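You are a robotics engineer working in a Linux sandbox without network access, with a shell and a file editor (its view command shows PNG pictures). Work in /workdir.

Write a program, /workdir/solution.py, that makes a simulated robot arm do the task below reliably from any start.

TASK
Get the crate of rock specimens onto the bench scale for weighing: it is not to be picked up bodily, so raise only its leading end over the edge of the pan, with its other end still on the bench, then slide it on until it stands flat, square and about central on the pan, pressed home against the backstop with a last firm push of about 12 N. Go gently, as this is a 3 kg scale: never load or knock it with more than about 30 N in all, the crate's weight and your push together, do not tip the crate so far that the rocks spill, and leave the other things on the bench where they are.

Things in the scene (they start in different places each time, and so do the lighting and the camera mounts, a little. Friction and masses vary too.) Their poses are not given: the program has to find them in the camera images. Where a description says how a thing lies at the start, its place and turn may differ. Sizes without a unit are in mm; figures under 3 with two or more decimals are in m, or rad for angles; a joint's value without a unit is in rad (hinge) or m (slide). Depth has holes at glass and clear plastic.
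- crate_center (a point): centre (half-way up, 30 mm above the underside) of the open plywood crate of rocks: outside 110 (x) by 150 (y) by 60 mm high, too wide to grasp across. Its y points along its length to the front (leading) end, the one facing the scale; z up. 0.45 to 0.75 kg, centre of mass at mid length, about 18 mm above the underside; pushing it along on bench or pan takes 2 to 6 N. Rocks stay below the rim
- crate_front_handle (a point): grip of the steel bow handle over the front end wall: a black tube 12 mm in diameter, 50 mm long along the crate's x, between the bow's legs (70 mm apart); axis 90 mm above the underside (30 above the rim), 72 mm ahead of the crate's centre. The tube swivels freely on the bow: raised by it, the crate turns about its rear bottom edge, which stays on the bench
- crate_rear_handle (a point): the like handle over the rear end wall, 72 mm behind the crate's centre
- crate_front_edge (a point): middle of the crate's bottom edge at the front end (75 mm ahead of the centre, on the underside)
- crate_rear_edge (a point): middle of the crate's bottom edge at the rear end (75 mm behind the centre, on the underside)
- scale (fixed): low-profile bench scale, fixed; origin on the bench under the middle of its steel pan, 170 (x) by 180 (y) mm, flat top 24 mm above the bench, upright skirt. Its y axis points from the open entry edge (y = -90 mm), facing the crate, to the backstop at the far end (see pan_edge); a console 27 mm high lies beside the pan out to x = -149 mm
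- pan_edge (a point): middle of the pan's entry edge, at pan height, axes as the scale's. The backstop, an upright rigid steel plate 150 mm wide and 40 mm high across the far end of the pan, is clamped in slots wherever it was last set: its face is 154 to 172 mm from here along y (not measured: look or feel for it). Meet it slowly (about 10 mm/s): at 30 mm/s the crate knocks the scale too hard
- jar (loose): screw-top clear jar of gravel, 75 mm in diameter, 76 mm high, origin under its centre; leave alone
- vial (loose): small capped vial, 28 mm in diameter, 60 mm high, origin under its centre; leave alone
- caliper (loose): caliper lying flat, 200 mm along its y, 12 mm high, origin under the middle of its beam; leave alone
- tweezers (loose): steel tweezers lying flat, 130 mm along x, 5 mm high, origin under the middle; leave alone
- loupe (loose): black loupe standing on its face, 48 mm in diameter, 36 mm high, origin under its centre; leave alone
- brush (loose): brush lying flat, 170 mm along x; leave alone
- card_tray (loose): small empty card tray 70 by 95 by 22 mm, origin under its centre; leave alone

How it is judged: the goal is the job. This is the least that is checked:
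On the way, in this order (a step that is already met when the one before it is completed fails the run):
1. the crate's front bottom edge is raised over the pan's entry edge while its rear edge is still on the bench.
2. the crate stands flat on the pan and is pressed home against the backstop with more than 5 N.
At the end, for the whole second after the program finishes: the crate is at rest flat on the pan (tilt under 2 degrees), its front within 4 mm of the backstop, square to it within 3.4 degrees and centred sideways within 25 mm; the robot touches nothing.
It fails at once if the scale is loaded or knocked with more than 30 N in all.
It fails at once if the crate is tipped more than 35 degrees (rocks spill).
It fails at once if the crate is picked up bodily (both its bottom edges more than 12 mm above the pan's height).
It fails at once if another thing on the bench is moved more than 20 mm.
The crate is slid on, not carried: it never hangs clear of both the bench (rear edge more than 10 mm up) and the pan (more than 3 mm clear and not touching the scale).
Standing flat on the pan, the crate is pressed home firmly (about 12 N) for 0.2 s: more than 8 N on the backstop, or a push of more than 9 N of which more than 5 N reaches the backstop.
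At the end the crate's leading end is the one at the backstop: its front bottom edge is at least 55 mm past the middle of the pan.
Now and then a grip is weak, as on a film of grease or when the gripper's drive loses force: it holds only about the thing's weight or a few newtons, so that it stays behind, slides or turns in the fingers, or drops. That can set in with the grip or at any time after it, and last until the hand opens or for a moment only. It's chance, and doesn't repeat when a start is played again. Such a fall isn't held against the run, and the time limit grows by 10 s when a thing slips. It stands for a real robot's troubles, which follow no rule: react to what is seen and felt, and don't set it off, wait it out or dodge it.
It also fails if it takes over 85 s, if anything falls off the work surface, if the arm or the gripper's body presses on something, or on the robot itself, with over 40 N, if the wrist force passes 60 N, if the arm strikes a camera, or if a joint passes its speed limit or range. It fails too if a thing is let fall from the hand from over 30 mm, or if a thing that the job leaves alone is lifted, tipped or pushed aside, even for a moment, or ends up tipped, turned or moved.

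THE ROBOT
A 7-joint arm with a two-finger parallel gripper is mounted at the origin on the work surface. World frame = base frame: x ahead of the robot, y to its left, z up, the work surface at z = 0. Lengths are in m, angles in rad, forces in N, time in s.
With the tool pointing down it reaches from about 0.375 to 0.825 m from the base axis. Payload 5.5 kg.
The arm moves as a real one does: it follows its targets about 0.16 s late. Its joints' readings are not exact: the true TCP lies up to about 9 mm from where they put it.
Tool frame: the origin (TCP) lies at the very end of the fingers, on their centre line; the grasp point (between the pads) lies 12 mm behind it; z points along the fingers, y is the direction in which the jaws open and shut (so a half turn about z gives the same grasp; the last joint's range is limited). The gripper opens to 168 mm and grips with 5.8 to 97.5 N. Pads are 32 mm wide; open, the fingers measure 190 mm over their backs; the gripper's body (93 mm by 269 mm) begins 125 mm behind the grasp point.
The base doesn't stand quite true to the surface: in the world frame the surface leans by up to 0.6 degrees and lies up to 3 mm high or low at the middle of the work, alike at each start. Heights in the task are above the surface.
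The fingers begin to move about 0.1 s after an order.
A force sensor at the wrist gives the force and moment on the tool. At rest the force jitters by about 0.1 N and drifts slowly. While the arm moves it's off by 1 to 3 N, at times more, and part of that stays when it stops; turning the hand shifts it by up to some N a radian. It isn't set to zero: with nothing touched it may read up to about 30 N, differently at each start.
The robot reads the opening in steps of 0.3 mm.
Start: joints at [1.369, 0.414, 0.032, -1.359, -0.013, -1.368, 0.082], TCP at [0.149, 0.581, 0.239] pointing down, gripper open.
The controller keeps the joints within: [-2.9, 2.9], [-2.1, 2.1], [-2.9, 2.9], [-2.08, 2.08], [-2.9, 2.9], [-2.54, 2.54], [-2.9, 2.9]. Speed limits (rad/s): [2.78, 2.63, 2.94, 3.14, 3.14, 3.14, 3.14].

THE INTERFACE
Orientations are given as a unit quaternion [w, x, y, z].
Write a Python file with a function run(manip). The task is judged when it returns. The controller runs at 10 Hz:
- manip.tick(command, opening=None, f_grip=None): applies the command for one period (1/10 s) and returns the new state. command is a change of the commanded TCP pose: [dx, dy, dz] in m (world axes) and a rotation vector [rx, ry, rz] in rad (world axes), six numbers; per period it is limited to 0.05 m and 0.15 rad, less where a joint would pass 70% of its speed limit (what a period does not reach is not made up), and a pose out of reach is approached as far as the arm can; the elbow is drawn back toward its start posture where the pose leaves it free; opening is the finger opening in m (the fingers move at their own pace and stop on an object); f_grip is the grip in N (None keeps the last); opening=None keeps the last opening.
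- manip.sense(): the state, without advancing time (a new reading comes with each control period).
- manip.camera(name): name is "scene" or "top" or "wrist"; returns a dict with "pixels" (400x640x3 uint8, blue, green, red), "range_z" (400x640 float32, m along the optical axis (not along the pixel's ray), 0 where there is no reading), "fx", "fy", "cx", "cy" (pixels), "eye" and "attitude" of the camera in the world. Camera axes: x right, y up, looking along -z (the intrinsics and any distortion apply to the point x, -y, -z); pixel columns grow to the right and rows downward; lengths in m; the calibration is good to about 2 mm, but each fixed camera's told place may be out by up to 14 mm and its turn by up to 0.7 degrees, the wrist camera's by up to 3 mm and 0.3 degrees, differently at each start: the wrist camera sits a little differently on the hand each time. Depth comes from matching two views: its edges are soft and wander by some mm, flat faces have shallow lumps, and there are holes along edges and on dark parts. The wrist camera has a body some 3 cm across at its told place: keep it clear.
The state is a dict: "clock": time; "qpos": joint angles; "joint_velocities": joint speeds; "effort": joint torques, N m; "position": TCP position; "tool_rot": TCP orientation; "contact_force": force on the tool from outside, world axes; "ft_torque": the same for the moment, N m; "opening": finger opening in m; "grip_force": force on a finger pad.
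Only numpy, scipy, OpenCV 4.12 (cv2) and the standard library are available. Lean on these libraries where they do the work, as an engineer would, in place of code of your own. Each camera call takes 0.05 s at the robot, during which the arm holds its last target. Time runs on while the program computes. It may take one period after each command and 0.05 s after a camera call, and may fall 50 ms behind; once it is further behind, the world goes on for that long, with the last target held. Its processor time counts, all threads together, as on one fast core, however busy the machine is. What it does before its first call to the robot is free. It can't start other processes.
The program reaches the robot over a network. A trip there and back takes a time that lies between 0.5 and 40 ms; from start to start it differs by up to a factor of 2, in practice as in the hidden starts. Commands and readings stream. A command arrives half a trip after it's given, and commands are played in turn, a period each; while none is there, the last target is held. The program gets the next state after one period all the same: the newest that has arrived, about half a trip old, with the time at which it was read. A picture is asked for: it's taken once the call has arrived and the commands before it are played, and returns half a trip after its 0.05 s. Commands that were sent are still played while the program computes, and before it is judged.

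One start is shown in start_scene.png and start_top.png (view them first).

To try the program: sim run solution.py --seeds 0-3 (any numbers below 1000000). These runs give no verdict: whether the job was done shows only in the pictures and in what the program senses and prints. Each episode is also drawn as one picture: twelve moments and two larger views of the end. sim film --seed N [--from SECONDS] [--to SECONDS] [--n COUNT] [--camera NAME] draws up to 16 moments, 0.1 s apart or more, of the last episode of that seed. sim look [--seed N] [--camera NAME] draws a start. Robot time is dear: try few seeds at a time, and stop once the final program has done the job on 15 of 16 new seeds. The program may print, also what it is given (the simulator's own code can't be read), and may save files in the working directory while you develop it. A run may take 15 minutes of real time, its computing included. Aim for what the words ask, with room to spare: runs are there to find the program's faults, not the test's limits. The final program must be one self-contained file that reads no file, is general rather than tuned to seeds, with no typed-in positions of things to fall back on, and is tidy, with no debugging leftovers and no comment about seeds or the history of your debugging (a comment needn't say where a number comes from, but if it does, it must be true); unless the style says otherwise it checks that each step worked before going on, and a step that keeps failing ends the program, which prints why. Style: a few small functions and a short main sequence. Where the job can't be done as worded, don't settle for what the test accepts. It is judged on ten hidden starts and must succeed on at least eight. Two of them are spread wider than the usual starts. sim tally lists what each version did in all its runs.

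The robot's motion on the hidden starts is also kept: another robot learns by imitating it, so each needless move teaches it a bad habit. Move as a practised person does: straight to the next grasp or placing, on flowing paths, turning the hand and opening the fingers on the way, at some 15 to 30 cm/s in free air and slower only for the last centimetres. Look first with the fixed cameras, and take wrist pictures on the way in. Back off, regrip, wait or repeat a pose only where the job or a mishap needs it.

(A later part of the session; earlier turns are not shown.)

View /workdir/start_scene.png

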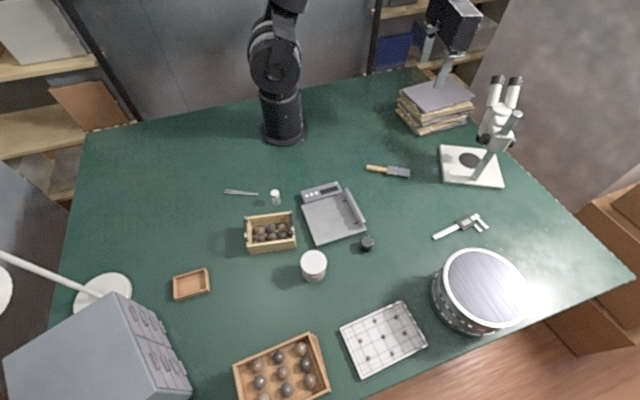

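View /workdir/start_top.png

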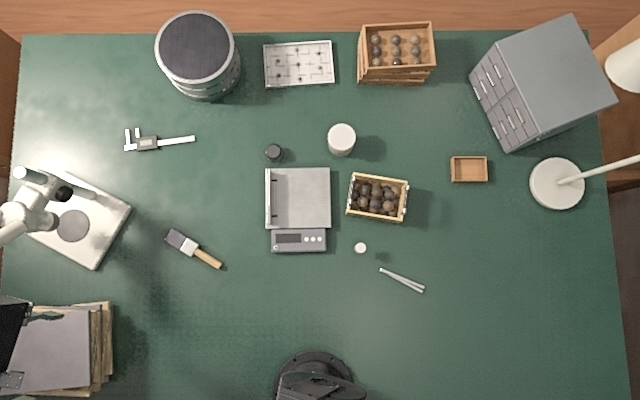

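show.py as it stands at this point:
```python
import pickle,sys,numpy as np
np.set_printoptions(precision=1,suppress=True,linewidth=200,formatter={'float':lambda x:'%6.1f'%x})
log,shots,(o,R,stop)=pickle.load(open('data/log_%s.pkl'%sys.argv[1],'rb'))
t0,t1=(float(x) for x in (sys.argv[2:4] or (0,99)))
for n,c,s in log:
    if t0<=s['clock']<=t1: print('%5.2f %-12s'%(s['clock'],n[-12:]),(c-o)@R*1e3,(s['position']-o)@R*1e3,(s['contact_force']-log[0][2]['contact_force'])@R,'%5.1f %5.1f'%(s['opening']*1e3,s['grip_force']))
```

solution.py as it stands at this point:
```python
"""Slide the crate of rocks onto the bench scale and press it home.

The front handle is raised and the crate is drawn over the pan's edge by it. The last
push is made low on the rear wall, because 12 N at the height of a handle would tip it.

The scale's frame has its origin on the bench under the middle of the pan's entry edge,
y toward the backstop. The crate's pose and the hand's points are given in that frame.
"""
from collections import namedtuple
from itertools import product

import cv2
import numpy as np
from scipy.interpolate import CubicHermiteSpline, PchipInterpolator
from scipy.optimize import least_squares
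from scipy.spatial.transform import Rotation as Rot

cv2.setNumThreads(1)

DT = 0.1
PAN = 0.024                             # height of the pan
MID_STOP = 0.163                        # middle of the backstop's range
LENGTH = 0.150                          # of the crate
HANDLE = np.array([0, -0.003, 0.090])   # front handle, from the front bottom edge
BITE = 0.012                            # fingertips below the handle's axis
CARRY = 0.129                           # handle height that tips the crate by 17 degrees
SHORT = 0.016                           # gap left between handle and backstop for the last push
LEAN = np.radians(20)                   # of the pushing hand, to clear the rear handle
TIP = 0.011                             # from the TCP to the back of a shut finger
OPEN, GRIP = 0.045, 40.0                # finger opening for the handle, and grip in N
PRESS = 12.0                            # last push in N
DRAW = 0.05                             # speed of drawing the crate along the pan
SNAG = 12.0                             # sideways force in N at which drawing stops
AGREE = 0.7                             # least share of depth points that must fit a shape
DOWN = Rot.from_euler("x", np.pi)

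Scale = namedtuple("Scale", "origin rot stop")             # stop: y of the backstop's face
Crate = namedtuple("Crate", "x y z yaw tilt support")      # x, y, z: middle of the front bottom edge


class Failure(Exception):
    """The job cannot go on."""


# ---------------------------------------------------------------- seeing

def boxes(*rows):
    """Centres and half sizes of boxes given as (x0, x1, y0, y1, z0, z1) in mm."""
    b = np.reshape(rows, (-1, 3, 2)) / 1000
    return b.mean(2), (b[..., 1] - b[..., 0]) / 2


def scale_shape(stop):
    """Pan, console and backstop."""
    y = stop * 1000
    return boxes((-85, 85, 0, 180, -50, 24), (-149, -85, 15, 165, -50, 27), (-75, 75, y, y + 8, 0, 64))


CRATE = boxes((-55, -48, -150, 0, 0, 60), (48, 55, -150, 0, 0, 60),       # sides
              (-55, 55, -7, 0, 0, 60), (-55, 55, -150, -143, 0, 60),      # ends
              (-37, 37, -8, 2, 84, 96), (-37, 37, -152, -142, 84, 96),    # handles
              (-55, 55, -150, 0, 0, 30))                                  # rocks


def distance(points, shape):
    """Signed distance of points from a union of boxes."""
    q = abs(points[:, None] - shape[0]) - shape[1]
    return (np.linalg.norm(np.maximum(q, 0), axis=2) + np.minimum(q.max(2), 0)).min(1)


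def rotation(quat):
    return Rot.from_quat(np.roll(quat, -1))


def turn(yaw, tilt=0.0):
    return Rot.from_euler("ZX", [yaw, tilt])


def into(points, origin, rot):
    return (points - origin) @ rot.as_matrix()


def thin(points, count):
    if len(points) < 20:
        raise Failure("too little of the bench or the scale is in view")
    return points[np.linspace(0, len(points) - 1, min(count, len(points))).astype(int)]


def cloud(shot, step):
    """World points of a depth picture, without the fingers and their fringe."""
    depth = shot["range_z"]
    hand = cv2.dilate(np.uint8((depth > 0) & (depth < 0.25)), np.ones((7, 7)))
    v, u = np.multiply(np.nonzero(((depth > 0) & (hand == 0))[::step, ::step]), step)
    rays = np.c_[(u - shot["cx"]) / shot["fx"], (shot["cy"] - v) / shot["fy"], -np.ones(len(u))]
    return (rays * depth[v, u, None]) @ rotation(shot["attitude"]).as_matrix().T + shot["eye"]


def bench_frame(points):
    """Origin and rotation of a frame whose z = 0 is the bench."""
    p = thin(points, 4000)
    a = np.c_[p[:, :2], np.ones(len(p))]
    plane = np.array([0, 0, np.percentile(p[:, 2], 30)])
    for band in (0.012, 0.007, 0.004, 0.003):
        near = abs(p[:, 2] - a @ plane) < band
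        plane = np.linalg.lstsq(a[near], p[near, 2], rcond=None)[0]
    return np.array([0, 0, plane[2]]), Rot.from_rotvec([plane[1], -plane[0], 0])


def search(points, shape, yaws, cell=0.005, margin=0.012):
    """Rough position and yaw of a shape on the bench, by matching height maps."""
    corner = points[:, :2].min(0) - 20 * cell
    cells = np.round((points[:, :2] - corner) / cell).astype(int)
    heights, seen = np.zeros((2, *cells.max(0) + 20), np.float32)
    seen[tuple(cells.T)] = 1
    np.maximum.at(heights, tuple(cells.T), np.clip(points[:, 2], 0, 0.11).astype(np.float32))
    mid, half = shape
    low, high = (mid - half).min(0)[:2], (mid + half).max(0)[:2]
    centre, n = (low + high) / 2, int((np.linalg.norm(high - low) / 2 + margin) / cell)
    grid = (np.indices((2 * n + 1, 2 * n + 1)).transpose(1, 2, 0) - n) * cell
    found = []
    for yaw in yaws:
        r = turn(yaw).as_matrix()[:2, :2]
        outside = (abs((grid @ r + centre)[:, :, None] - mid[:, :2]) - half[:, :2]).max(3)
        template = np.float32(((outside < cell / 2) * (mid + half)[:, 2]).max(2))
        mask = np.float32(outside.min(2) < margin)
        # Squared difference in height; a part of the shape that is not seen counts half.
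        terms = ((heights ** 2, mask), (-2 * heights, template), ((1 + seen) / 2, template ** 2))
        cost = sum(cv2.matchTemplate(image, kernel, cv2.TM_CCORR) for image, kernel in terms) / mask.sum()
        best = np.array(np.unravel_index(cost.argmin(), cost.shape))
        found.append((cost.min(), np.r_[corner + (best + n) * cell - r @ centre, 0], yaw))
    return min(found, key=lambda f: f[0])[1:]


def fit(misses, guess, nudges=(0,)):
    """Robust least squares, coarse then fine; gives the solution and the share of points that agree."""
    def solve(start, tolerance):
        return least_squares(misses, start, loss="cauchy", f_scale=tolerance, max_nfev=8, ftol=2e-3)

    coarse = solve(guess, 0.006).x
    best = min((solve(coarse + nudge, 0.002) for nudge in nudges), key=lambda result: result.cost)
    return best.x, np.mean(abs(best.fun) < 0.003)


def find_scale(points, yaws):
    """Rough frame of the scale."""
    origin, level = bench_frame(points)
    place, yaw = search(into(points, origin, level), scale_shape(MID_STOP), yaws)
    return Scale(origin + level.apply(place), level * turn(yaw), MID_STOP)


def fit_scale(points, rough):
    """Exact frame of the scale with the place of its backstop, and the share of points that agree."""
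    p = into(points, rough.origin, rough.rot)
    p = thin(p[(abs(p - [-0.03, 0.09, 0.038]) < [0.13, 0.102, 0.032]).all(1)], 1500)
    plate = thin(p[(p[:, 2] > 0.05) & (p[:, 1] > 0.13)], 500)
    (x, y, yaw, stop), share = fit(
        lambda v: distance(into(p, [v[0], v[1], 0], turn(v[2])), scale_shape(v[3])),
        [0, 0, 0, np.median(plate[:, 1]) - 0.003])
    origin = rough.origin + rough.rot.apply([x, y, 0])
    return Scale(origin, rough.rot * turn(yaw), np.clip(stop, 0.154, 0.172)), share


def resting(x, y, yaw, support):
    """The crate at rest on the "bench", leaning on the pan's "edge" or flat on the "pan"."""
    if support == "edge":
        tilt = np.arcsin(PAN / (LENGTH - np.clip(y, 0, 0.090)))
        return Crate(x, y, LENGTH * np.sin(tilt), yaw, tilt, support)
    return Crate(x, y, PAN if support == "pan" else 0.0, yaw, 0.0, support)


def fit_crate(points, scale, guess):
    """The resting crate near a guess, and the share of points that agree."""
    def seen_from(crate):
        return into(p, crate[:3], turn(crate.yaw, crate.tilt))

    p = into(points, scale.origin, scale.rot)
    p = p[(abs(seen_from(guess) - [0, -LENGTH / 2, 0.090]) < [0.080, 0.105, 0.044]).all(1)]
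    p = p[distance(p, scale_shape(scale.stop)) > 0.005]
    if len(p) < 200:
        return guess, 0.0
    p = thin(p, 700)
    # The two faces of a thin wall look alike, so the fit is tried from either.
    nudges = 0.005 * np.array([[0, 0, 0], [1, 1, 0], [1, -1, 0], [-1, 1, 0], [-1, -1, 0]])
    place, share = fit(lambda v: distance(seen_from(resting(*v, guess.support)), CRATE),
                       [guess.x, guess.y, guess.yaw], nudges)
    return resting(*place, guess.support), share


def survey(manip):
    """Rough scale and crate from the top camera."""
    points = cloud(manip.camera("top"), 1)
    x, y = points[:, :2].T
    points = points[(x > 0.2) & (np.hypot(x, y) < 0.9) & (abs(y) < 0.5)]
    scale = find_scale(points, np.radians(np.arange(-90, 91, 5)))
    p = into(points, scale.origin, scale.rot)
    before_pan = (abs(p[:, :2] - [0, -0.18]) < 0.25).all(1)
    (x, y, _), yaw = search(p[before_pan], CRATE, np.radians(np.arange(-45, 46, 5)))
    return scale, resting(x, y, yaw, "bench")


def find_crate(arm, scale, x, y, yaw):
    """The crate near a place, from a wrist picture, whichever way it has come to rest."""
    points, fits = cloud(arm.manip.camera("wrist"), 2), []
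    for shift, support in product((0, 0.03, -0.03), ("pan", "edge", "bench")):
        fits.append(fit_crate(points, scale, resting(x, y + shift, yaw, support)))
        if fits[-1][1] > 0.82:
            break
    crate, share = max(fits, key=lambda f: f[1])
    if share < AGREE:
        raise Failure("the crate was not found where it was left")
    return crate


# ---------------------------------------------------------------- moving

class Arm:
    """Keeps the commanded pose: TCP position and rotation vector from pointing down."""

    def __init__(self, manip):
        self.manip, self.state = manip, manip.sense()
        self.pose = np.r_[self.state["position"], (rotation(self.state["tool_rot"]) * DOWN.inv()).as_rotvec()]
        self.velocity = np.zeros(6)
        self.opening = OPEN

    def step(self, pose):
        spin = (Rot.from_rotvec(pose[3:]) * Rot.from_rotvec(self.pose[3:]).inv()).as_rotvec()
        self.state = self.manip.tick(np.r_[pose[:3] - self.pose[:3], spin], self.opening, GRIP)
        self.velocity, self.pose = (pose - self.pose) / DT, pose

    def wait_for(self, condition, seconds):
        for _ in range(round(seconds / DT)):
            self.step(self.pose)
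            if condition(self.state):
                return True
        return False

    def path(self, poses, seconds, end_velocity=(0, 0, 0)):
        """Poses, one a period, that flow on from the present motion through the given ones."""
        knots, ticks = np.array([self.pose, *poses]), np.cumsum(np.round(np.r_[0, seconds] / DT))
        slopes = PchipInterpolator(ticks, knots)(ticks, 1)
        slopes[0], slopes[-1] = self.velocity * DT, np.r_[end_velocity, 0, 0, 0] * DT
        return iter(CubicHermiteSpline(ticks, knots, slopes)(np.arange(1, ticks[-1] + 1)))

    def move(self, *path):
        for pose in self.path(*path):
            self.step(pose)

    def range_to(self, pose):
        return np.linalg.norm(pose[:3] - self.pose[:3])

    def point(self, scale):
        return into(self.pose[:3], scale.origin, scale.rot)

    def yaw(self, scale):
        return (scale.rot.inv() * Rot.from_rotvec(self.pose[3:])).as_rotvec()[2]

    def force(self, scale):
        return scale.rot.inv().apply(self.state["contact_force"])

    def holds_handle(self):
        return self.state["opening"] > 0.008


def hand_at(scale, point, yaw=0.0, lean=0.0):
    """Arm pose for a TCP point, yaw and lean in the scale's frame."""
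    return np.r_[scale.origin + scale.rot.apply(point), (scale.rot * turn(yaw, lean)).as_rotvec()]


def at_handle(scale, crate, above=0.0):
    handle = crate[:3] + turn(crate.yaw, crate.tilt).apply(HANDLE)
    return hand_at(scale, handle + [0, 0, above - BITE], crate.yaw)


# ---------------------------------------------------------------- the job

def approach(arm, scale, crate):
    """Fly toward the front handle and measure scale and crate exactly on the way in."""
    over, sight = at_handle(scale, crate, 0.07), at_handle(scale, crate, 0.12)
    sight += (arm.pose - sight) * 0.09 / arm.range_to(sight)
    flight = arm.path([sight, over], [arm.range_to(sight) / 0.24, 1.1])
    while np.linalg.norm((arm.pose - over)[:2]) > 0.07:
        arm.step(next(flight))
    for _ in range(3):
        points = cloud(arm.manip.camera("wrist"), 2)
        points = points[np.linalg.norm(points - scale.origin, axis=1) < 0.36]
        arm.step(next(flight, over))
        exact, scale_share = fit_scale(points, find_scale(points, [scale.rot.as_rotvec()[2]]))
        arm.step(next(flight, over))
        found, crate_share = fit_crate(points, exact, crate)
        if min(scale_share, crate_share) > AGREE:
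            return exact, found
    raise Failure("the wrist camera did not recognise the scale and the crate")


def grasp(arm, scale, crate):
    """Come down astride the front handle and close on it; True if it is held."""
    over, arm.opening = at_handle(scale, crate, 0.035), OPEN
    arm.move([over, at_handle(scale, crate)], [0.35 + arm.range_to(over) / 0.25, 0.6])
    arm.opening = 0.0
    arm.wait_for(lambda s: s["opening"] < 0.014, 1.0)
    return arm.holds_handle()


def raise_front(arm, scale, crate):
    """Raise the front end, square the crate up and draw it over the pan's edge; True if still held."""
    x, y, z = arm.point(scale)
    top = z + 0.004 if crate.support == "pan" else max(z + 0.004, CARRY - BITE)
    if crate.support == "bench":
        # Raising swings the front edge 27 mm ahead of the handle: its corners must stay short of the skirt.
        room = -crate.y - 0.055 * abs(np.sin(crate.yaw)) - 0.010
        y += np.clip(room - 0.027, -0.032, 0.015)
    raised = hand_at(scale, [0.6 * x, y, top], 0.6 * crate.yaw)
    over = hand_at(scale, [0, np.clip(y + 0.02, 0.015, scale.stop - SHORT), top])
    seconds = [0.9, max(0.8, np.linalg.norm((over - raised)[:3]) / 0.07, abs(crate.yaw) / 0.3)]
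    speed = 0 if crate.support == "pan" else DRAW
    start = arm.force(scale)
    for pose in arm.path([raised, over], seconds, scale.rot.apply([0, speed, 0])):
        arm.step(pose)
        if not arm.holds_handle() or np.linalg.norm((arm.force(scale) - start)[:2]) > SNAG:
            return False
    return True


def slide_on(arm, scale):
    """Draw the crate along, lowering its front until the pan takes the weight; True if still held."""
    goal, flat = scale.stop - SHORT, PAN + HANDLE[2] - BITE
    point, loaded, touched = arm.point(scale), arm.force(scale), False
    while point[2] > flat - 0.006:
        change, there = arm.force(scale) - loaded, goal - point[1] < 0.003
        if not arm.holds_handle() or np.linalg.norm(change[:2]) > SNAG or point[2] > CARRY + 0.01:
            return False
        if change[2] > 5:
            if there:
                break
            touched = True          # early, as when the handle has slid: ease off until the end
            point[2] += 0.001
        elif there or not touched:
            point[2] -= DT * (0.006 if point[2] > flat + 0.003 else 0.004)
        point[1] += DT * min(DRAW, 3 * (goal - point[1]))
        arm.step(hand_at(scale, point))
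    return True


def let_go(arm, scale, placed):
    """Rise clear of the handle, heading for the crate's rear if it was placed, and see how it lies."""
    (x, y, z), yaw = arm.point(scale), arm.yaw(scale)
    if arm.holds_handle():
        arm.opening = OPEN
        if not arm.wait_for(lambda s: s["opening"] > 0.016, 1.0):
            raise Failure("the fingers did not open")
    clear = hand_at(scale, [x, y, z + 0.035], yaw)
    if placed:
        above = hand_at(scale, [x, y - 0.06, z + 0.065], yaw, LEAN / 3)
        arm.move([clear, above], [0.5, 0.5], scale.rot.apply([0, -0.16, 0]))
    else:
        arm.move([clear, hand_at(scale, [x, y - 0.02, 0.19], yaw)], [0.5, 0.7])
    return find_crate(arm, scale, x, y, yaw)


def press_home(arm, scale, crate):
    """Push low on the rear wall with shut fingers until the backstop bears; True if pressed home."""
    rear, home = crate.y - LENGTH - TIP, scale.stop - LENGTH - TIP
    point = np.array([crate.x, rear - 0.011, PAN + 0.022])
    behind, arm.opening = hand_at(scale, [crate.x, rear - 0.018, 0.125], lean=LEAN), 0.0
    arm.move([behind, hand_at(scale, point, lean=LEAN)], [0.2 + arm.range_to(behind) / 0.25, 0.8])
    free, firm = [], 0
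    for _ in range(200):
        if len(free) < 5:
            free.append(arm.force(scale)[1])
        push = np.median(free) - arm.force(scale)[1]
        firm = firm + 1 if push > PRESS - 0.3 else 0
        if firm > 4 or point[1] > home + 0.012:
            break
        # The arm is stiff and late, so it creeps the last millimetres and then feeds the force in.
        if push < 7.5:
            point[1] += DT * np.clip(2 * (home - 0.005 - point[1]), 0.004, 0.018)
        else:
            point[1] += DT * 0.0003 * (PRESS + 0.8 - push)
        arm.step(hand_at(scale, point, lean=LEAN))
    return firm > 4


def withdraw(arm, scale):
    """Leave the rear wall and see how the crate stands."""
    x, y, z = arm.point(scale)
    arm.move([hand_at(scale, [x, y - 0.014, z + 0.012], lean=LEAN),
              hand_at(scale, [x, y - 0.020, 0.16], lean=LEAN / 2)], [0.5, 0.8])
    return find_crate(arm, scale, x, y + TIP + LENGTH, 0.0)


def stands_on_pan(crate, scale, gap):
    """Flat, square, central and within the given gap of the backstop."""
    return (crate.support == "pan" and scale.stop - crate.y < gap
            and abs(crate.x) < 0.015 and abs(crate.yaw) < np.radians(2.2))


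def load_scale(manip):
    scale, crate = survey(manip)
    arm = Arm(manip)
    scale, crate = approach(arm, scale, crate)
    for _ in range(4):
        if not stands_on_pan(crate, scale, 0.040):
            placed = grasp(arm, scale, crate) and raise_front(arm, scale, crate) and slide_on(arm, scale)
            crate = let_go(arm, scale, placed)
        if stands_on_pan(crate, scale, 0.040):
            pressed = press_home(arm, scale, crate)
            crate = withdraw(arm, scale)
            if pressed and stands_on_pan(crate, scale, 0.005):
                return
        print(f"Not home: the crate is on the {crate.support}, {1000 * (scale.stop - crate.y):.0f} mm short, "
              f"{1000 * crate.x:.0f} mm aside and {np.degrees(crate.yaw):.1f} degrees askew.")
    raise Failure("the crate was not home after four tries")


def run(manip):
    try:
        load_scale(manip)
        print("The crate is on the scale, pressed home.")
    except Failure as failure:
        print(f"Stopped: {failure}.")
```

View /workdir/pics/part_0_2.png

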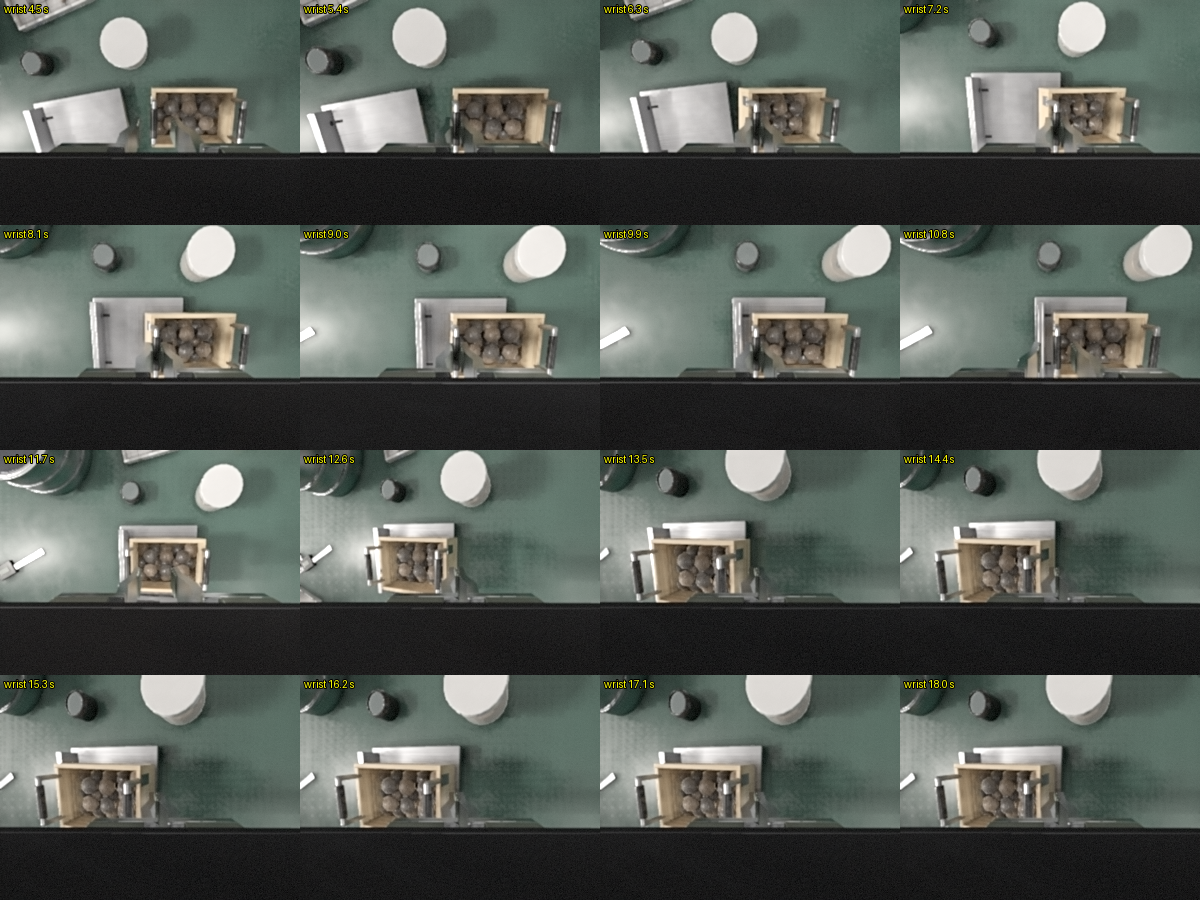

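```bash
cd /workdir; python3 - <<'E'
s=open('solution.py').read()
s=s.replace('''        if change[2] > 5:
            if there:
                break
            touched = True          # early, as when the handle has slid: ease off until the end
            point[2] += 0.001
        elif there or not touched:
            point[2] -= DT * (0.006 if point[2] > flat + 0.003 else 0.004)
        point[1] += DT * min(DRAW, 3 * (goal - point[1]))
        arm.step(hand_at(scale, point))
    return True
''','''        bears = change[2] > 5
        touched |= bears
        if bears:
            point[2] += 0.001
        elif there or not touched:      # after an early touch (the handle has slid) it keeps its height
            point[2] -= DT * CREEP
        point[1] += DT * min(DRAW, 3 * (goal - point[1]))
        arm.step(hand_at(scale, point))
        if bears and there:
            break
    return True
''')
s=s.replace('''DRAW = 0.05                             # speed of drawing the crate along the pan
''','''DRAW = 0.045                            # speed of drawing the crate along the pan
CREEP = 0.004                           # speed of meeting pan and backstop: the arm is stiff and late
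''')
a=s.index('    free, firm = [], 0'); b=s.index('def withdraw')
s=s[:a]+'''    free, push, firm = [], 0.0, 0
    for _ in range(200):
        if len(free) < 5:
            free.append(arm.force(scale)[1])
        before, push = push, np.median(free) - arm.force(scale)[1]
        firm = firm + 1 if push > PRESS - 0.5 else 0
        if firm > 3 or point[1] > home + 0.012:
            break
        if push < 7.5:                  # only sliding so far
            point[1] += DT * np.clip(2.5 * (home - 0.004 - point[1]), CREEP, 0.018)
        else:
            point[1] += DT * 0.0004 * (PRESS + 0.5 - push) - 0.00007 * (push - before)
        arm.step(hand_at(scale, point, lean=LEAN))
    return firm > 3


'''+s[b:]
open('solution.py','w').write(s)
E
cat > faults.py <<'E'

def _hook(m,names,c,opening,f):
    mode={315374:'A',287115:'B',305426:'C',318570:'D'}[int(m.shots[0][2]['eye'][0]*1e6)]
    k=m.__dict__.setdefault('k',{}); ph=names[-1]; k[ph]=k.get(ph,0)+1; n=k[ph]; c=np.array(c)
    at={'A':('raise_front',11),'B':('slide_on',6),'C':('slide_on',18)}.get(mode)
    if at and ph==at[0] and at[1]<=n<at[1]+2: opening=0.0135
    if mode=='D':
        if ph=='grasp' and n<=8: c[2]+=.001
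        if ph=='raise_front' and 2<n<=10: c[2]-=.001
    return c,opening,f
E
cat solution.py harness.py faults.py > dev.py; sim run dev.py --seeds 0-3
```

```text
seed 0: ran (25.7 s, 0.38 s of it while the program computed)
  peaks (forces smoothed over 0.04 s; joint_speed as a share of its limit): {'wrist_N': 19.52, 'joint_speed': 0.28}
  printed:
      scale [ 0.5862 -0.0499  0.003 ] yaw -9.5 stop 155.1 share 0.97
      crate bench x12.8 y-45.2 yaw5.3 share 0.89
      crate pan x13.3 y-22.2 yaw1.5 share 0.14
      crate edge x4.5 y-11.3 yaw3.2 share 0.71
      crate bench x8.2 y-23.7 yaw2.3 share 0.91
    Not home: the crate is on the bench, 179 mm short, 8 mm aside and 2.3 degrees askew.
      crate pan x0.7 y140.1 yaw0.1 share 0.89
      crate pan x0.4 y155.3 yaw0.1 share 0.85
    The crate is on the scale, pressed home.
    tag 315374
      grasp       t3.9 min [-1.8 -0.1 -0.7] max [0.9 1.4 6. ] grip 0.0..40.0 end [ 12.4 -48.   76.7]
      raise_front t5.5 min [-0.4 -0.5 -5.1] max [1.1 1.6 0.5] grip 0.0..40.0 end [  6.2 -31.1 118.4]
      let_go      t7.0 min [-0.7  0.2 -1.3] max [0.6 1.3 0.6] grip 0.0..0.0 end [  3.4 -31.2 185.9]
      grasp       t8.3 min [-0.8 -0.7 -0.3] max [0.6 0.8 8.2] grip 0.0..40.0 end [  8.6 -26.5  78.6]
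      raise_front t10.1 min [-5.5 -1.6 -5.4] max [ 1.3  3.3 19.3] grip 40.0..40.0 end [  0.4   3.3 117.8]
      slide_on    t11.8 min [-2.2 -2.1 -5.2] max [0.7 0.1 6.6] grip 40.0..40.0 end [  0.9 140.3 102.5]
      let_go      t15.9 min [-1.4 -2.3 -1.1] max [0.6 2.  6.4] grip 0.0..40.0 end [  3.2 108.5 162.7]
      press_home  t17.2 min [ -1.6 -13.   -1.4] max [0.6 2.4 2.1] grip 0.0..6.9 end [ 0.9 -4.3 46.5]
seed 1: ran (20.61 s, 0.28 s of it while the program computed)
  peaks (forces smoothed over 0.04 s; joint_speed as a share of its limit): {'wrist_N': 11.94, 'joint_speed': 0.27}
  printed:
      scale [ 0.6019 -0.0197  0.0023] yaw 8.7 stop 162.5 share 0.97
      crate bench x-8.3 y-66.7 yaw-1.9 share 0.88
      crate pan x0.5 y147.5 yaw-0.0 share 0.91
      crate pan x-0.0 y162.3 yaw-0.0 share 0.90
    The crate is on the scale, pressed home.
    tag 287115
      grasp       t3.7 min [-1.7 -0.8 -0.4] max [0.7 0.9 6.7] grip 0.0..40.0 end [ -8.9 -69.5  76.9]
      raise_front t5.4 min [-1.1 -1.9 -4.5] max [ 0.5 -0.1  3.5] grip 40.0..40.0 end [ -0.3   5.2 117.6]
      slide_on    t7.3 min [-1.4 -3.1 -4.1] max [ 0.5 -0.7  9.2] grip 0.5..40.0 end [  0.5 145.3 104.6]
      let_go      t10.9 min [-0.8 -3.3 -1.4] max [0.6 1.7 8. ] grip 0.0..40.0 end [  0.5 114.6 163.5]
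      press_home  t12.2 min [ -2.2 -12.8  -1.8] max [1.2 2.  1.2] grip 0.0..5.9 end [ 0.7  0.8 46.5]
seed 2: ran (21.1 s, 0.3 s of it while the program computed)
  peaks (forces smoothed over 0.04 s; joint_speed as a share of its limit): {'wrist_N': 13.57, 'joint_speed': 0.27}
  printed:
      scale [ 0.607  -0.01    0.0023] yaw -8.0 stop 160.1 share 0.98
      crate bench x19.0 y-55.2 yaw-10.0 share 0.88
      crate pan x0.3 y143.2 yaw-0.1 share 0.91
      crate pan x1.4 y160.2 yaw-0.4 share 0.89
    The crate is on the scale, pressed home.
    tag 305426
      grasp       t3.7 min [-1.  -0.1 -0.4] max [1.  7.4 1.4] grip 0.0..40.0 end [ 17.8 -57.8  76.6]
      raise_front t5.4 min [-1.4 -1.5 -5.3] max [ 0.5  0.5 -3.2] grip 40.0..40.0 end [  0.8   4.6 117.7]
      slide_on    t7.2 min [-1.  -4.1 -4.8] max [0.9 1.2 8.7] grip 0.5..40.0 end [ -0.6 143.3 110.4]
      let_go      t11.0 min [-0.6 -2.2 -0.6] max [0.5 2.2 6.6] grip 0.0..40.0 end [  3.2 112.2 171.3]
      press_home  t12.3 min [ -2.1 -12.8  -1.8] max [0.7 3.1 2.6] grip 0.0..6.5 end [ 0.4  1.4 46.5]
seed 3: ran (20.09 s, 0.28 s of it while the program computed)
  peaks (forces smoothed over 0.04 s; joint_speed as a share of its limit): {'wrist_N': 15.21, 'joint_speed': 0.29}
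  printed:
      scale [0.5713 0.0631 0.0024] yaw 1.5 stop 158.9 share 0.97
      crate bench x-13.6 y-67.1 yaw-8.0 share 0.89
      crate pan x-0.4 y142.7 yaw0.2 share 0.89
      crate pan x0.5 y158.4 yaw-0.2 share 0.86
    The crate is on the scale, pressed home.
    tag 318570
      grasp       t3.4 min [-0.7 -0.7  0. ] max [1.1 0.4 1.3] grip 0.0..40.0 end [-14.5 -69.9  84.7]
      raise_front t5.1 min [-0.8 -1.8 -4.6] max [ 1.1 -0.1 -3.4] grip 40.0..40.0 end [  0.2   5.2 119.1]
      slide_on    t7.0 min [-1.  -3.1 -4.1] max [ 0.9 -0.4  6.6] grip 40.0..40.0 end [ -0.3 141.9 108.7]
      let_go      t10.6 min [-0.5 -2.2 -0.9] max [0.7 1.7 2.1] grip 0.0..40.0 end [  3.3 111.9 170. ]
      press_home  t11.9 min [ -2.  -14.5  -1.4] max [1.1 2.6 2.9] grip 0.0..7.2 end [-0.2 -1.7 46.4]
seed 0 drawn, picture: /workdir/pics/film_20_0.png
seed 1 drawn, picture: /workdir/pics/film_20_1.png
seed 2 drawn, picture: /workdir/pics/film_20_2.png
seed 3 drawn, picture: /workdir/pics/film_20_3.png
4 run
```

```bash
cd /workdir; python3 show.py 315374 9.2 11; echo; python3 show.py 305426 8.7 11.2; echo; python3 show.py 318570 8.5 10.8;  python3 show.py 318570 16 17.6
```

```text
 9.25 grasp        [   8.4  -26.7   89.8] [   8.5  -26.3  104.2] [   4.5   -3.9    0.5]  45.1   0.0
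 9.35 grasp        [   8.4  -26.7   83.7] [   8.7  -25.7   96.8] [   4.8   -3.7    0.1]  45.1   0.0
 9.45 grasp        [   8.4  -26.7   79.5] [   8.5  -25.6   89.7] [   4.4   -3.8    0.4]  45.1   0.0
 9.55 grasp        [   8.4  -26.7   78.0] [   8.3  -25.9   83.9] [   4.3   -3.9   -0.3]  45.1   0.0
 9.65 grasp        [   8.4  -26.7   78.0] [   8.2  -26.2   80.3] [   4.5   -4.4    0.0]  45.1   0.0
 9.75 grasp        [   8.4  -26.7   78.0] [   8.3  -26.4   79.0] [   4.3   -4.4   -0.1]  37.5   0.0
 9.85 grasp        [   8.4  -26.7   78.0] [   8.6  -26.4   78.7] [   4.6   -4.1    0.5]  17.6   0.0
 9.95 grasp        [   8.4  -26.7   78.0] [   8.6  -26.5   78.6] [   3.5   -4.4    8.1]  11.2  40.0
10.05 raise_front  [   8.3  -27.2   79.3] [   8.6  -26.5   78.5] [  -0.5   -3.2   13.9]  11.2  40.0
10.15 raise_front  [   7.9  -28.6   82.9] [   8.7  -26.5   78.5] [  -1.2   -1.0   19.2]  11.2  40.0
10.25 raise_front  [   7.5  -30.7   88.1] [   9.0  -26.8   78.8] [   2.8   -2.7   -3.4]  11.2  40.0
10.35 raise_front  [   7.0  -33.2   94.3] [   7.2  -28.7   81.0] [   5.7   -4.1   -4.5]  11.2  40.0
10.45 raise_front  [   6.4  -35.7  100.7] [   4.8  -31.3   86.4] [   3.7   -4.2   -5.3]  11.2  40.0
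10.55 raise_front  [   5.9  -38.2  106.9] [   5.5  -33.8   94.4] [   4.4   -4.6   -3.9]  11.2  40.0
10.65 raise_front  [   5.4  -40.2  112.1] [   6.2  -36.2  102.1] [   4.8   -4.9   -3.8]  11.2  40.0
10.75 raise_front  [   5.1  -41.7  115.7] [   6.1  -38.5  108.3] [   4.3   -5.0   -4.0]  11.2  40.0
10.85 raise_front  [   5.0  -42.2  117.0] [   5.7  -40.4  113.0] [   4.2   -4.8   -4.5]  11.2  40.0
10.95 raise_front  [   4.8  -40.2  117.0] [   5.4  -41.6  115.9] [   4.7   -5.0   -4.7]  11.2  40.0

 8.71 slide_on     [  -0.0   87.0  110.6] [   1.2   80.0  111.8] [  -1.3   -2.5   -3.5]  11.2  40.0
 8.81 slide_on     [  -0.0   91.5  110.2] [   1.1   84.5  111.4] [  -0.8   -2.7   -2.9]  11.2  40.0
 8.91 slide_on     [  -0.0   96.0  109.8] [   0.7   88.9  111.0] [  -1.3   -2.4   -3.1]  11.2  40.0
 9.01 slide_on     [  -0.0  100.5  109.4] [   0.6   93.7  110.7] [  -1.8    0.1   -0.4]  13.2   0.5
 9.11 slide_on     [  -0.0  105.0  109.0] [   0.6   98.3  110.4] [  -1.4    0.1   -0.5]  13.4   0.5
 9.21 slide_on     [  -0.0  109.5  108.6] [   0.5  101.9  110.2] [  -1.2   -4.8    6.4]  11.2  40.0
 9.31 slide_on     [  -0.0  114.0  109.6] [   0.8  105.5  110.2] [  -1.2   -5.2    8.6]  11.2  40.0
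 9.41 slide_on     [  -0.0  118.5  110.6] [   0.7  110.1  110.3] [  -1.0   -3.2    2.1]  11.2  40.0
 9.51 slide_on     [  -0.0  123.0  111.6] [   0.1  115.4  110.4] [  -1.4   -2.3   -3.4]  11.2  40.0
 9.61 slide_on     [  -0.0  127.5  111.6] [  -0.2  120.3  111.0] [  -1.3   -1.9   -3.3]  11.2  40.0
 9.71 slide_on     [  -0.0  132.0  111.6] [  -0.0  124.8  111.8] [  -0.8   -2.1   -3.3]  11.2  40.0
 9.81 slide_on     [  -0.0  135.6  111.6] [   0.1  129.2  112.0] [  -1.3   -1.9   -3.8]  11.2  40.0
 9.91 slide_on     [  -0.0  138.2  111.6] [   0.0  133.3  112.0] [  -1.2   -2.0   -3.8]  11.2  40.0
10.01 slide_on     [  -0.0  139.9  111.6] [  -0.0  136.5  111.9] [  -1.6   -1.4   -3.3]  11.2  40.0
10.11 slide_on     [  -0.0  141.2  111.6] [  -0.0  138.8  112.0] [  -1.2   -1.7   -3.8]  11.2  40.0
10.21 slide_on     [  -0.0  142.0  111.2] [   0.0  140.4  112.0] [  -1.4   -1.7   -3.8]  11.2  40.0
10.31 slide_on     [  -0.0  142.7  110.8] [   0.1  141.5  111.9] [  -1.1   -1.7   -3.8]  11.2  40.0
10.41 slide_on     [  -0.0  143.1  110.4] [  -0.0  142.2  111.6] [  -1.3   -1.7   -3.6]  11.2  40.0
10.51 slide_on     [  -0.0  143.4  110.0] [  -0.2  142.7  111.2] [  -1.1   -1.6   -3.8]  11.2  40.0
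10.61 slide_on     [  -0.0  143.6  109.6] [  -0.4  143.0  110.8] [  -0.9   -1.7   -3.7]  11.2  40.0
10.71 slide_on     [  -0.0  143.7  109.2] [  -0.6  143.3  110.5] [  -0.4   -1.1   -3.5]  11.2  40.0
10.81 slide_on     [  -0.0  143.8  108.8] [  -0.6  143.3  110.4] [  -1.6   -1.8    4.6]  11.2  40.0
10.91 slide_on     [  -0.0  143.9  109.8] [  -0.6  143.3  110.4] [  -2.2   -2.8    6.7]  11.2  40.0
11.01 let_go       [  -0.0  143.9  109.8] [  -0.6  143.4  110.4] [  -1.8   -3.3    6.5]  11.2  40.0
11.11 let_go       [  -0.0  143.9  109.8] [  -0.6  143.7  110.3] [  -1.5   -0.7    0.6]  20.2   0.0

 8.50 slide_on     [   0.0   87.0  110.6] [  -0.0   79.6  111.8] [   0.1   -2.7   -2.3]  11.2  40.0
 8.60 slide_on     [   0.0   91.5  110.2] [   0.1   84.1  111.4] [   0.3   -2.5   -2.4]  11.2  40.0
 8.70 slide_on     [   0.0   96.0  109.8] [   0.2   88.7  111.0] [   0.1   -2.5   -2.5]  11.2  40.0
 8.80 slide_on     [   0.0  100.5  109.4] [   0.3   93.2  110.6] [  -0.1   -2.4   -2.6]  11.2  40.0
 8.90 slide_on     [   0.0  105.0  109.0] [   0.4   97.7  110.2] [   0.1   -2.7   -3.1]  11.2  40.0
 9.00 slide_on     [   0.0  109.5  108.6] [   0.6  102.3  109.8] [   0.5   -2.7   -3.0]  11.2  40.0
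 9.10 slide_on     [   0.0  114.0  108.2] [   0.7  106.8  109.4] [   0.5   -2.3   -3.0]  11.2  40.0
 9.20 slide_on     [   0.0  118.5  107.8] [   0.9  111.4  109.0] [  -0.0   -2.3   -3.1]  11.2  40.0
 9.30 slide_on     [   0.0  123.0  107.4] [   1.3  115.8  108.7] [  -0.5   -4.1    3.9]  11.2  40.0
 9.40 slide_on     [   0.0  127.5  108.4] [   1.9  120.2  108.7] [   0.5   -4.4    5.4]  11.2  40.0
 9.50 slide_on     [   0.0  132.0  109.4] [   1.3  124.7  108.8] [   1.0   -3.5    0.2]  11.2  40.0
 9.60 slide_on     [   0.0  135.3  109.4] [   0.3  129.5  109.0] [  -0.1   -2.1   -3.4]  11.2  40.0
 9.70 slide_on     [   0.0  137.6  109.4] [   0.1  133.5  109.4] [  -0.1   -2.1   -3.5]  11.2  40.0
 9.80 slide_on     [   0.0  139.2  109.4] [   0.2  136.4  109.7] [   0.1   -1.8   -3.6]  11.2  40.0
 9.90 slide_on     [   0.0  140.3  109.4] [   0.1  138.3  109.8] [   0.2   -2.2   -3.6]  11.2  40.0
10.00 slide_on     [   0.0  141.1  109.0] [   0.1  139.6  109.8] [   0.1   -2.1   -3.9]  11.2  40.0
10.10 slide_on     [   0.0  141.7  108.6] [   0.2  140.6  109.7] [   0.4   -1.9   -3.9]  11.2  40.0
10.20 slide_on     [   0.0  142.0  108.2] [   0.0  141.3  109.4] [   0.2   -2.2   -3.6]  11.2  40.0
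10.30 slide_on     [   0.0  142.3  107.8] [  -0.2  141.7  109.0] [   0.4   -2.3   -3.7]  11.2  40.0
10.40 slide_on     [   0.0  142.5  107.4] [  -0.3  141.9  108.8] [  -0.6   -2.7    4.3]  11.2  40.0
10.50 slide_on     [   0.0  142.6  108.4] [  -0.3  141.9  108.7] [  -0.9   -3.8    6.2]  11.2  40.0
10.60 let_go       [   0.0  142.6  108.4] [  -0.2  142.1  108.8] [  -0.1   -3.5    1.7]  11.2  40.0
10.70 let_go       [   0.0  142.6  108.4] [  -0.2  142.5  108.8] [   0.1   -1.4   -0.3]  20.2   0.0
10.80 let_go       [  -0.0  142.6  111.0] [  -0.2  142.8  108.8] [   0.0   -1.4   -0.3]  39.2   0.0
16.03 press_home   [  -0.4   -2.5   46.0] [  -0.3   -3.1   46.5] [   0.3   -2.9   -1.6]   0.6   0.7
16.13 press_home   [  -0.4   -2.1   46.0] [  -0.3   -2.8   46.5] [   0.3   -2.9   -1.5]   0.6   0.7
16.23 press_home   [  -0.4   -1.7   46.0] [  -0.2   -2.5   46.5] [   0.4   -3.1   -1.2]   0.6   0.7
16.33 press_home   [  -0.4   -1.3   46.0] [  -0.3   -2.0   46.5] [   0.0   -4.3   -1.5]   0.6   1.4
16.43 press_home   [  -0.4   -0.9   46.0] [  -0.3   -1.9   46.5] [  -0.6   -6.3   -0.4]   0.6   2.5
16.53 press_home   [  -0.4   -0.5   46.0] [  -0.3   -1.9   46.5] [  -0.9   -8.2   -0.3]   0.6   3.4
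16.63 press_home   [  -0.4   -0.1   46.0] [  -0.3   -1.8   46.5] [  -1.2   -9.7    0.3]   0.6   4.1
16.73 press_home   [  -0.4   -0.1   46.0] [  -0.3   -1.8   46.5] [  -1.5  -11.1    0.6]   0.6   4.8
16.83 press_home   [  -0.4   -0.0   46.0] [  -0.3   -1.8   46.5] [  -1.6  -12.0    0.9]   0.6   5.3
16.93 press_home   [  -0.4   -0.0   46.0] [  -0.3   -1.7   46.5] [  -1.8  -12.8    1.4]   0.6   5.7
17.03 press_home   [  -0.4   -0.1   46.0] [  -0.3   -1.7   46.4] [  -1.9  -13.6    1.7]   0.6   6.1
17.13 press_home   [  -0.4   -0.1   46.0] [  -0.3   -1.7   46.4] [  -2.0  -14.4    1.9]   0.6   6.5
17.23 press_home   [  -0.4   -0.2   46.0] [  -0.3   -1.7   46.4] [  -1.8  -15.2    2.3]   0.6   6.9
17.33 press_home   [  -0.4   -0.3   46.0] [  -0.2   -1.7   46.4] [  -2.0  -15.8    2.4]   0.6   7.2
17.43 withdraw     [  -0.4   -1.6   46.6] [  -0.2   -1.7   46.5] [  -2.1  -16.2    2.2]   0.6   7.4
17.53 withdraw     [  -0.4   -4.7   48.4] [  -0.2   -1.7   46.5] [  -2.0  -15.2   -1.1]   0.6   6.9
```

```bash
cd /workdir; python3 - <<'E'
s=open('solution.py').read()
s=s.replace('''    arm.move([over, at_handle(scale, crate)], [0.35 + arm.range_to(over) / 0.25, 0.6])
    arm.opening = 0.0
    arm.wait_for(lambda s: s["opening"] < 0.014, 1.0)
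    return''','''    arm.move([over, at_handle(scale, crate, -0.002)], [0.35 + arm.range_to(over) / 0.25, 0.6])
    arm.opening = 0.0
    for _ in range(8):                  # already rising as it closes, so as not to bear down on the crate
        arm.step(arm.pose + [0, 0, 0.001, 0, 0, 0])
        if arm.state["opening"] < 0.014:
            break
    return''')
s=s.replace('''    def wait_for(self, condition, seconds):
        for _ in range(round(seconds / DT)):
            self.step(self.pose)
            if condition(self.state):
                return True
        return False
''','''    def release(self):
        self.opening = OPEN
        for _ in range(10):
            self.step(self.pose)
            if self.state["opening"] > 0.016:
                return
        raise Failure("the fingers did not open")
''').replace('''        arm.opening = OPEN
        if not arm.wait_for(lambda s: s["opening"] > 0.016, 1.0):
            raise Failure("the fingers did not open")
''','''        arm.release()
''')
s=s.replace("0.00007 * (push","0.00009 * (push").replace("firm > 3","firm > 2")
open('solution.py','w').write(s)
E
sed -i "s/'wait_for'/'release'/" harness.py
cat > faults.py <<'E'

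def _hook(m,names,c,opening,f):
    mode={315374:'A',287115:'B',305426:'C',318570:'D'}[int(m.shots[0][2]['eye'][0]*1e6)]
    k=m.__dict__.setdefault('k',{}); ph=names[-1] if names[-1]!='release' else names[0]; k[ph]=k.get(ph,0)+1; n=k[ph]; c=np.array(c)
    at={'A':('raise_front',15),'B':('raise_front',18)}.get(mode)
    first='let_go' not in k
    if at and first:
        t=k.get('raise_front',0)+k.get('slide_on',0)
        if at[1]<=t<at[1]+2: opening=0.0135
    if mode=='C':
        if ph=='slide_on' and 10<n<=20: c[5]+=np.radians(.5)
        if ph=='let_go' and 6<n<=8: c[5]-=np.radians(2.5)
    if mode=='D' and first: f=5.8
    return c,opening,f
E
cat solution.py harness.py faults.py > dev.py; sim run dev.py --seeds 0-3
```

```text
seed 0: ran (26.18 s, 0.36 s of it while the program computed)
  peaks (forces smoothed over 0.04 s; joint_speed as a share of its limit): {'wrist_N': 13.46, 'joint_speed': 0.27}
  printed:
      scale [ 0.5863 -0.0497  0.0029] yaw -9.3 stop 154.9 share 0.98
      crate bench x12.5 y-45.6 yaw4.9 share 0.89
      crate pan x5.2 y1.6 yaw2.2 share 0.58
      crate edge x1.6 y11.7 yaw1.0 share 0.90
    Not home: the crate is on the edge, 143 mm short, 2 mm aside and 1.0 degrees askew.
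      crate pan x1.2 y139.8 yaw0.2 share 0.89
      crate pan x1.5 y154.9 yaw-0.1 share 0.87
    The crate is on the scale, pressed home.
    tag 315374
      grasp       t3.8 min [-0.5 -0.2 -5. ] max [1.  1.3 0.8] grip 0.0..40.0 end [ 12.2 -48.5  76.4]
      raise_front t5.5 min [-0.7 -5.  -5.4] max [ 0.9  2.  10. ] grip 0.0..40.0 end [  1.1   2.9 118.4]
      let_go      t7.3 min [-1.8 -3.9 -1.2] max [1.2 0.9 8.5] grip 0.0..4.8 end [  0.3  -1.4 185.9]
      grasp       t8.7 min [-0.9 -0.4 -5.3] max [0.7 0.5 1.5] grip 0.0..40.0 end [  1.9  -6.6 101.3]
      raise_front t10.3 min [-0.2 -1.  -5.7] max [ 0.6 -0.1 -4.6] grip 40.0..40.0 end [  1.    7.7 117.9]
      slide_on    t12.0 min [-1.2 -2.4 -5.6] max [0.8 3.1 6.5] grip 40.0..40.0 end [  0.7 140.2 100.6]
      let_go      t16.6 min [-0.7 -0.2 -1.5] max [0.5 3.2 3.9] grip 0.0..40.0 end [  2.9 109.4 161. ]
      press_home  t17.9 min [ -2.5 -12.3  -2. ] max [0.9 2.9 1.9] grip 0.0..6.4 end [ 1.1 -4.6 46.4]
seed 1: ran (21.14 s, 0.32 s of it while the program computed)
  peaks (forces smoothed over 0.04 s; joint_speed as a share of its limit): {'wrist_N': 19.58, 'joint_speed': 0.27}
  printed:
      scale [ 0.6018 -0.0191  0.0024] yaw 8.7 stop 161.8 share 0.98
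      crate bench x-7.6 y-67.5 yaw-2.3 share 0.89
      crate pan x-0.9 y148.3 yaw0.0 share 0.90
      crate pan x-1.0 y161.9 yaw-0.1 share 0.87
    The crate is on the scale, pressed home.
    tag 287115
      grasp       t3.7 min [-0.7 -0.8 -3.8] max [1.  0.3 0.4] grip 0.0..40.0 end [ -8.1 -70.2  76.6]
      raise_front t5.4 min [-1.  -1.6 -4.6] max [ 0.6  1.6 -1.6] grip 0.8..40.0 end [ -0.2   5.3 117.7]
      slide_on    t7.3 min [-3.9 -3.4 -3.6] max [ 0.5  0.7 19.2] grip 1.4..40.9 end [ -0.1 145.7 114.7]
      let_go      t11.3 min [-4.  -0.6 -1.7] max [ 0.7  1.7 18.9] grip 0.0..40.9 end [  0.6 113.7 172.3]
      press_home  t12.7 min [ -1.9 -12.5  -2.3] max [0.7 2.4 1. ] grip 0.0..5.8 end [-0.8  0.2 46.5]
seed 2: ran (28.52 s, 0.33 s of it while the program computed)
  peaks (forces smoothed over 0.04 s; joint_speed as a share of its limit): {'wrist_N': 12.75, 'joint_speed': 0.27}
  printed:
      scale [ 0.6072 -0.0091  0.0023] yaw -8.4 stop 159.1 share 0.98
      crate bench x19.7 y-55.7 yaw-9.9 share 0.90
      crate pan x1.2 y144.0 yaw4.7 share 0.89
    Not home: the crate is on the pan, 15 mm short, 1 mm aside and 4.7 degrees askew.
      crate pan x0.6 y143.3 yaw-0.2 share 0.90
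      crate pan x0.5 y159.4 yaw-0.1 share 0.87
    The crate is on the scale, pressed home.
    tag 305426
      grasp       t3.7 min [-0.9 -0.3 -4. ] max [2.  9.3 1.4] grip 0.0..40.0 end [ 18.7 -58.6  76.5]
      raise_front t5.4 min [-1.2 -1.7 -5.2] max [ 0.5 -0.1 -3.8] grip 40.0..40.0 end [  0.8   4.6 117.6]
      slide_on    t7.2 min [-1.2 -2.6 -4.6] max [1.  1.  8.2] grip 40.0..40.0 end [  0.8 144.2 100.7]
      let_go      t11.8 min [-1.2 -0.5 -0.9] max [0.6 2.  8.1] grip 0.0..40.0 end [  2.3 112.6 161.3]
      grasp       t13.1 min [-2.5 -2.9 -2.7] max [ 0.7 14.9  1. ] grip 0.0..40.0 end [  1.3 141.1 101.5]
      raise_front t14.7 min [-0.6 -0.9 -4.2] max [ 0.8  0.8 -2.7] grip 40.0..40.0 end [  0.5 143.3 109.6]
      slide_on    t16.4 min [-3.1 -0.3 -4.2] max [0.7 1.8 9.5] grip 40.0..40.0 end [  0.1 143.4 101.4]
      let_go      t18.5 min [-3.7 -0.2 -1.6] max [ 0.4  2.3 10.1] grip 0.0..40.0 end [  3.2 110.9 162.4]
      press_home  t19.9 min [ -0.7 -12.8  -2. ] max [1.  3.3 0.7] grip 0.0..6.3 end [ 1.2  0.5 46.5]
seed 3: ran (20.99 s, 0.28 s of it while the program computed)
  peaks (forces smoothed over 0.04 s; joint_speed as a share of its limit): {'wrist_N': 13.5, 'joint_speed': 0.29}
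  printed:
      scale [0.5708 0.064  0.0024] yaw 1.2 stop 158.0 share 0.97
      crate bench x-13.5 y-68.2 yaw-7.5 share 0.89
      crate pan x0.8 y142.7 yaw0.5 share 0.90
      crate pan x0.9 y157.5 yaw0.1 share 0.86
    The crate is on the scale, pressed home.
    tag 318570
      grasp       t3.4 min [-0.3 -1.1 -4.1] max [1.2 0.5 0.7] grip 0.0..5.8 end [-14.2 -71.   76.8]
      raise_front t5.1 min [-0.6 -1.7 -5. ] max [ 0.8 -0.1 -3.6] grip 5.8..5.8 end [  0.3   5.2 119.3]
      slide_on    t7.0 min [-1.9 -2.8 -5.1] max [0.7 0.9 6.3] grip 5.8..5.8 end [  0.4 142.6 100.1]
      let_go      t11.7 min [-2.2 -0.6 -1.5] max [1.1 1.7 7.7] grip 0.0..40.0 end [  3.5 110.3 161. ]
      press_home  t13.1 min [ -1.  -13.3  -1.7] max [1.1 2.6 1.5] grip 0.0..6.5 end [ 1.3 -2.6 46.5]
seed 0 drawn, picture: /workdir/pics/film_24_0.png
seed 1 drawn, picture: /workdir/pics/film_24_1.png
seed 2 drawn, picture: /workdir/pics/film_24_2.png
seed 3 drawn, picture: /workdir/pics/film_24_3.png
4 run
```

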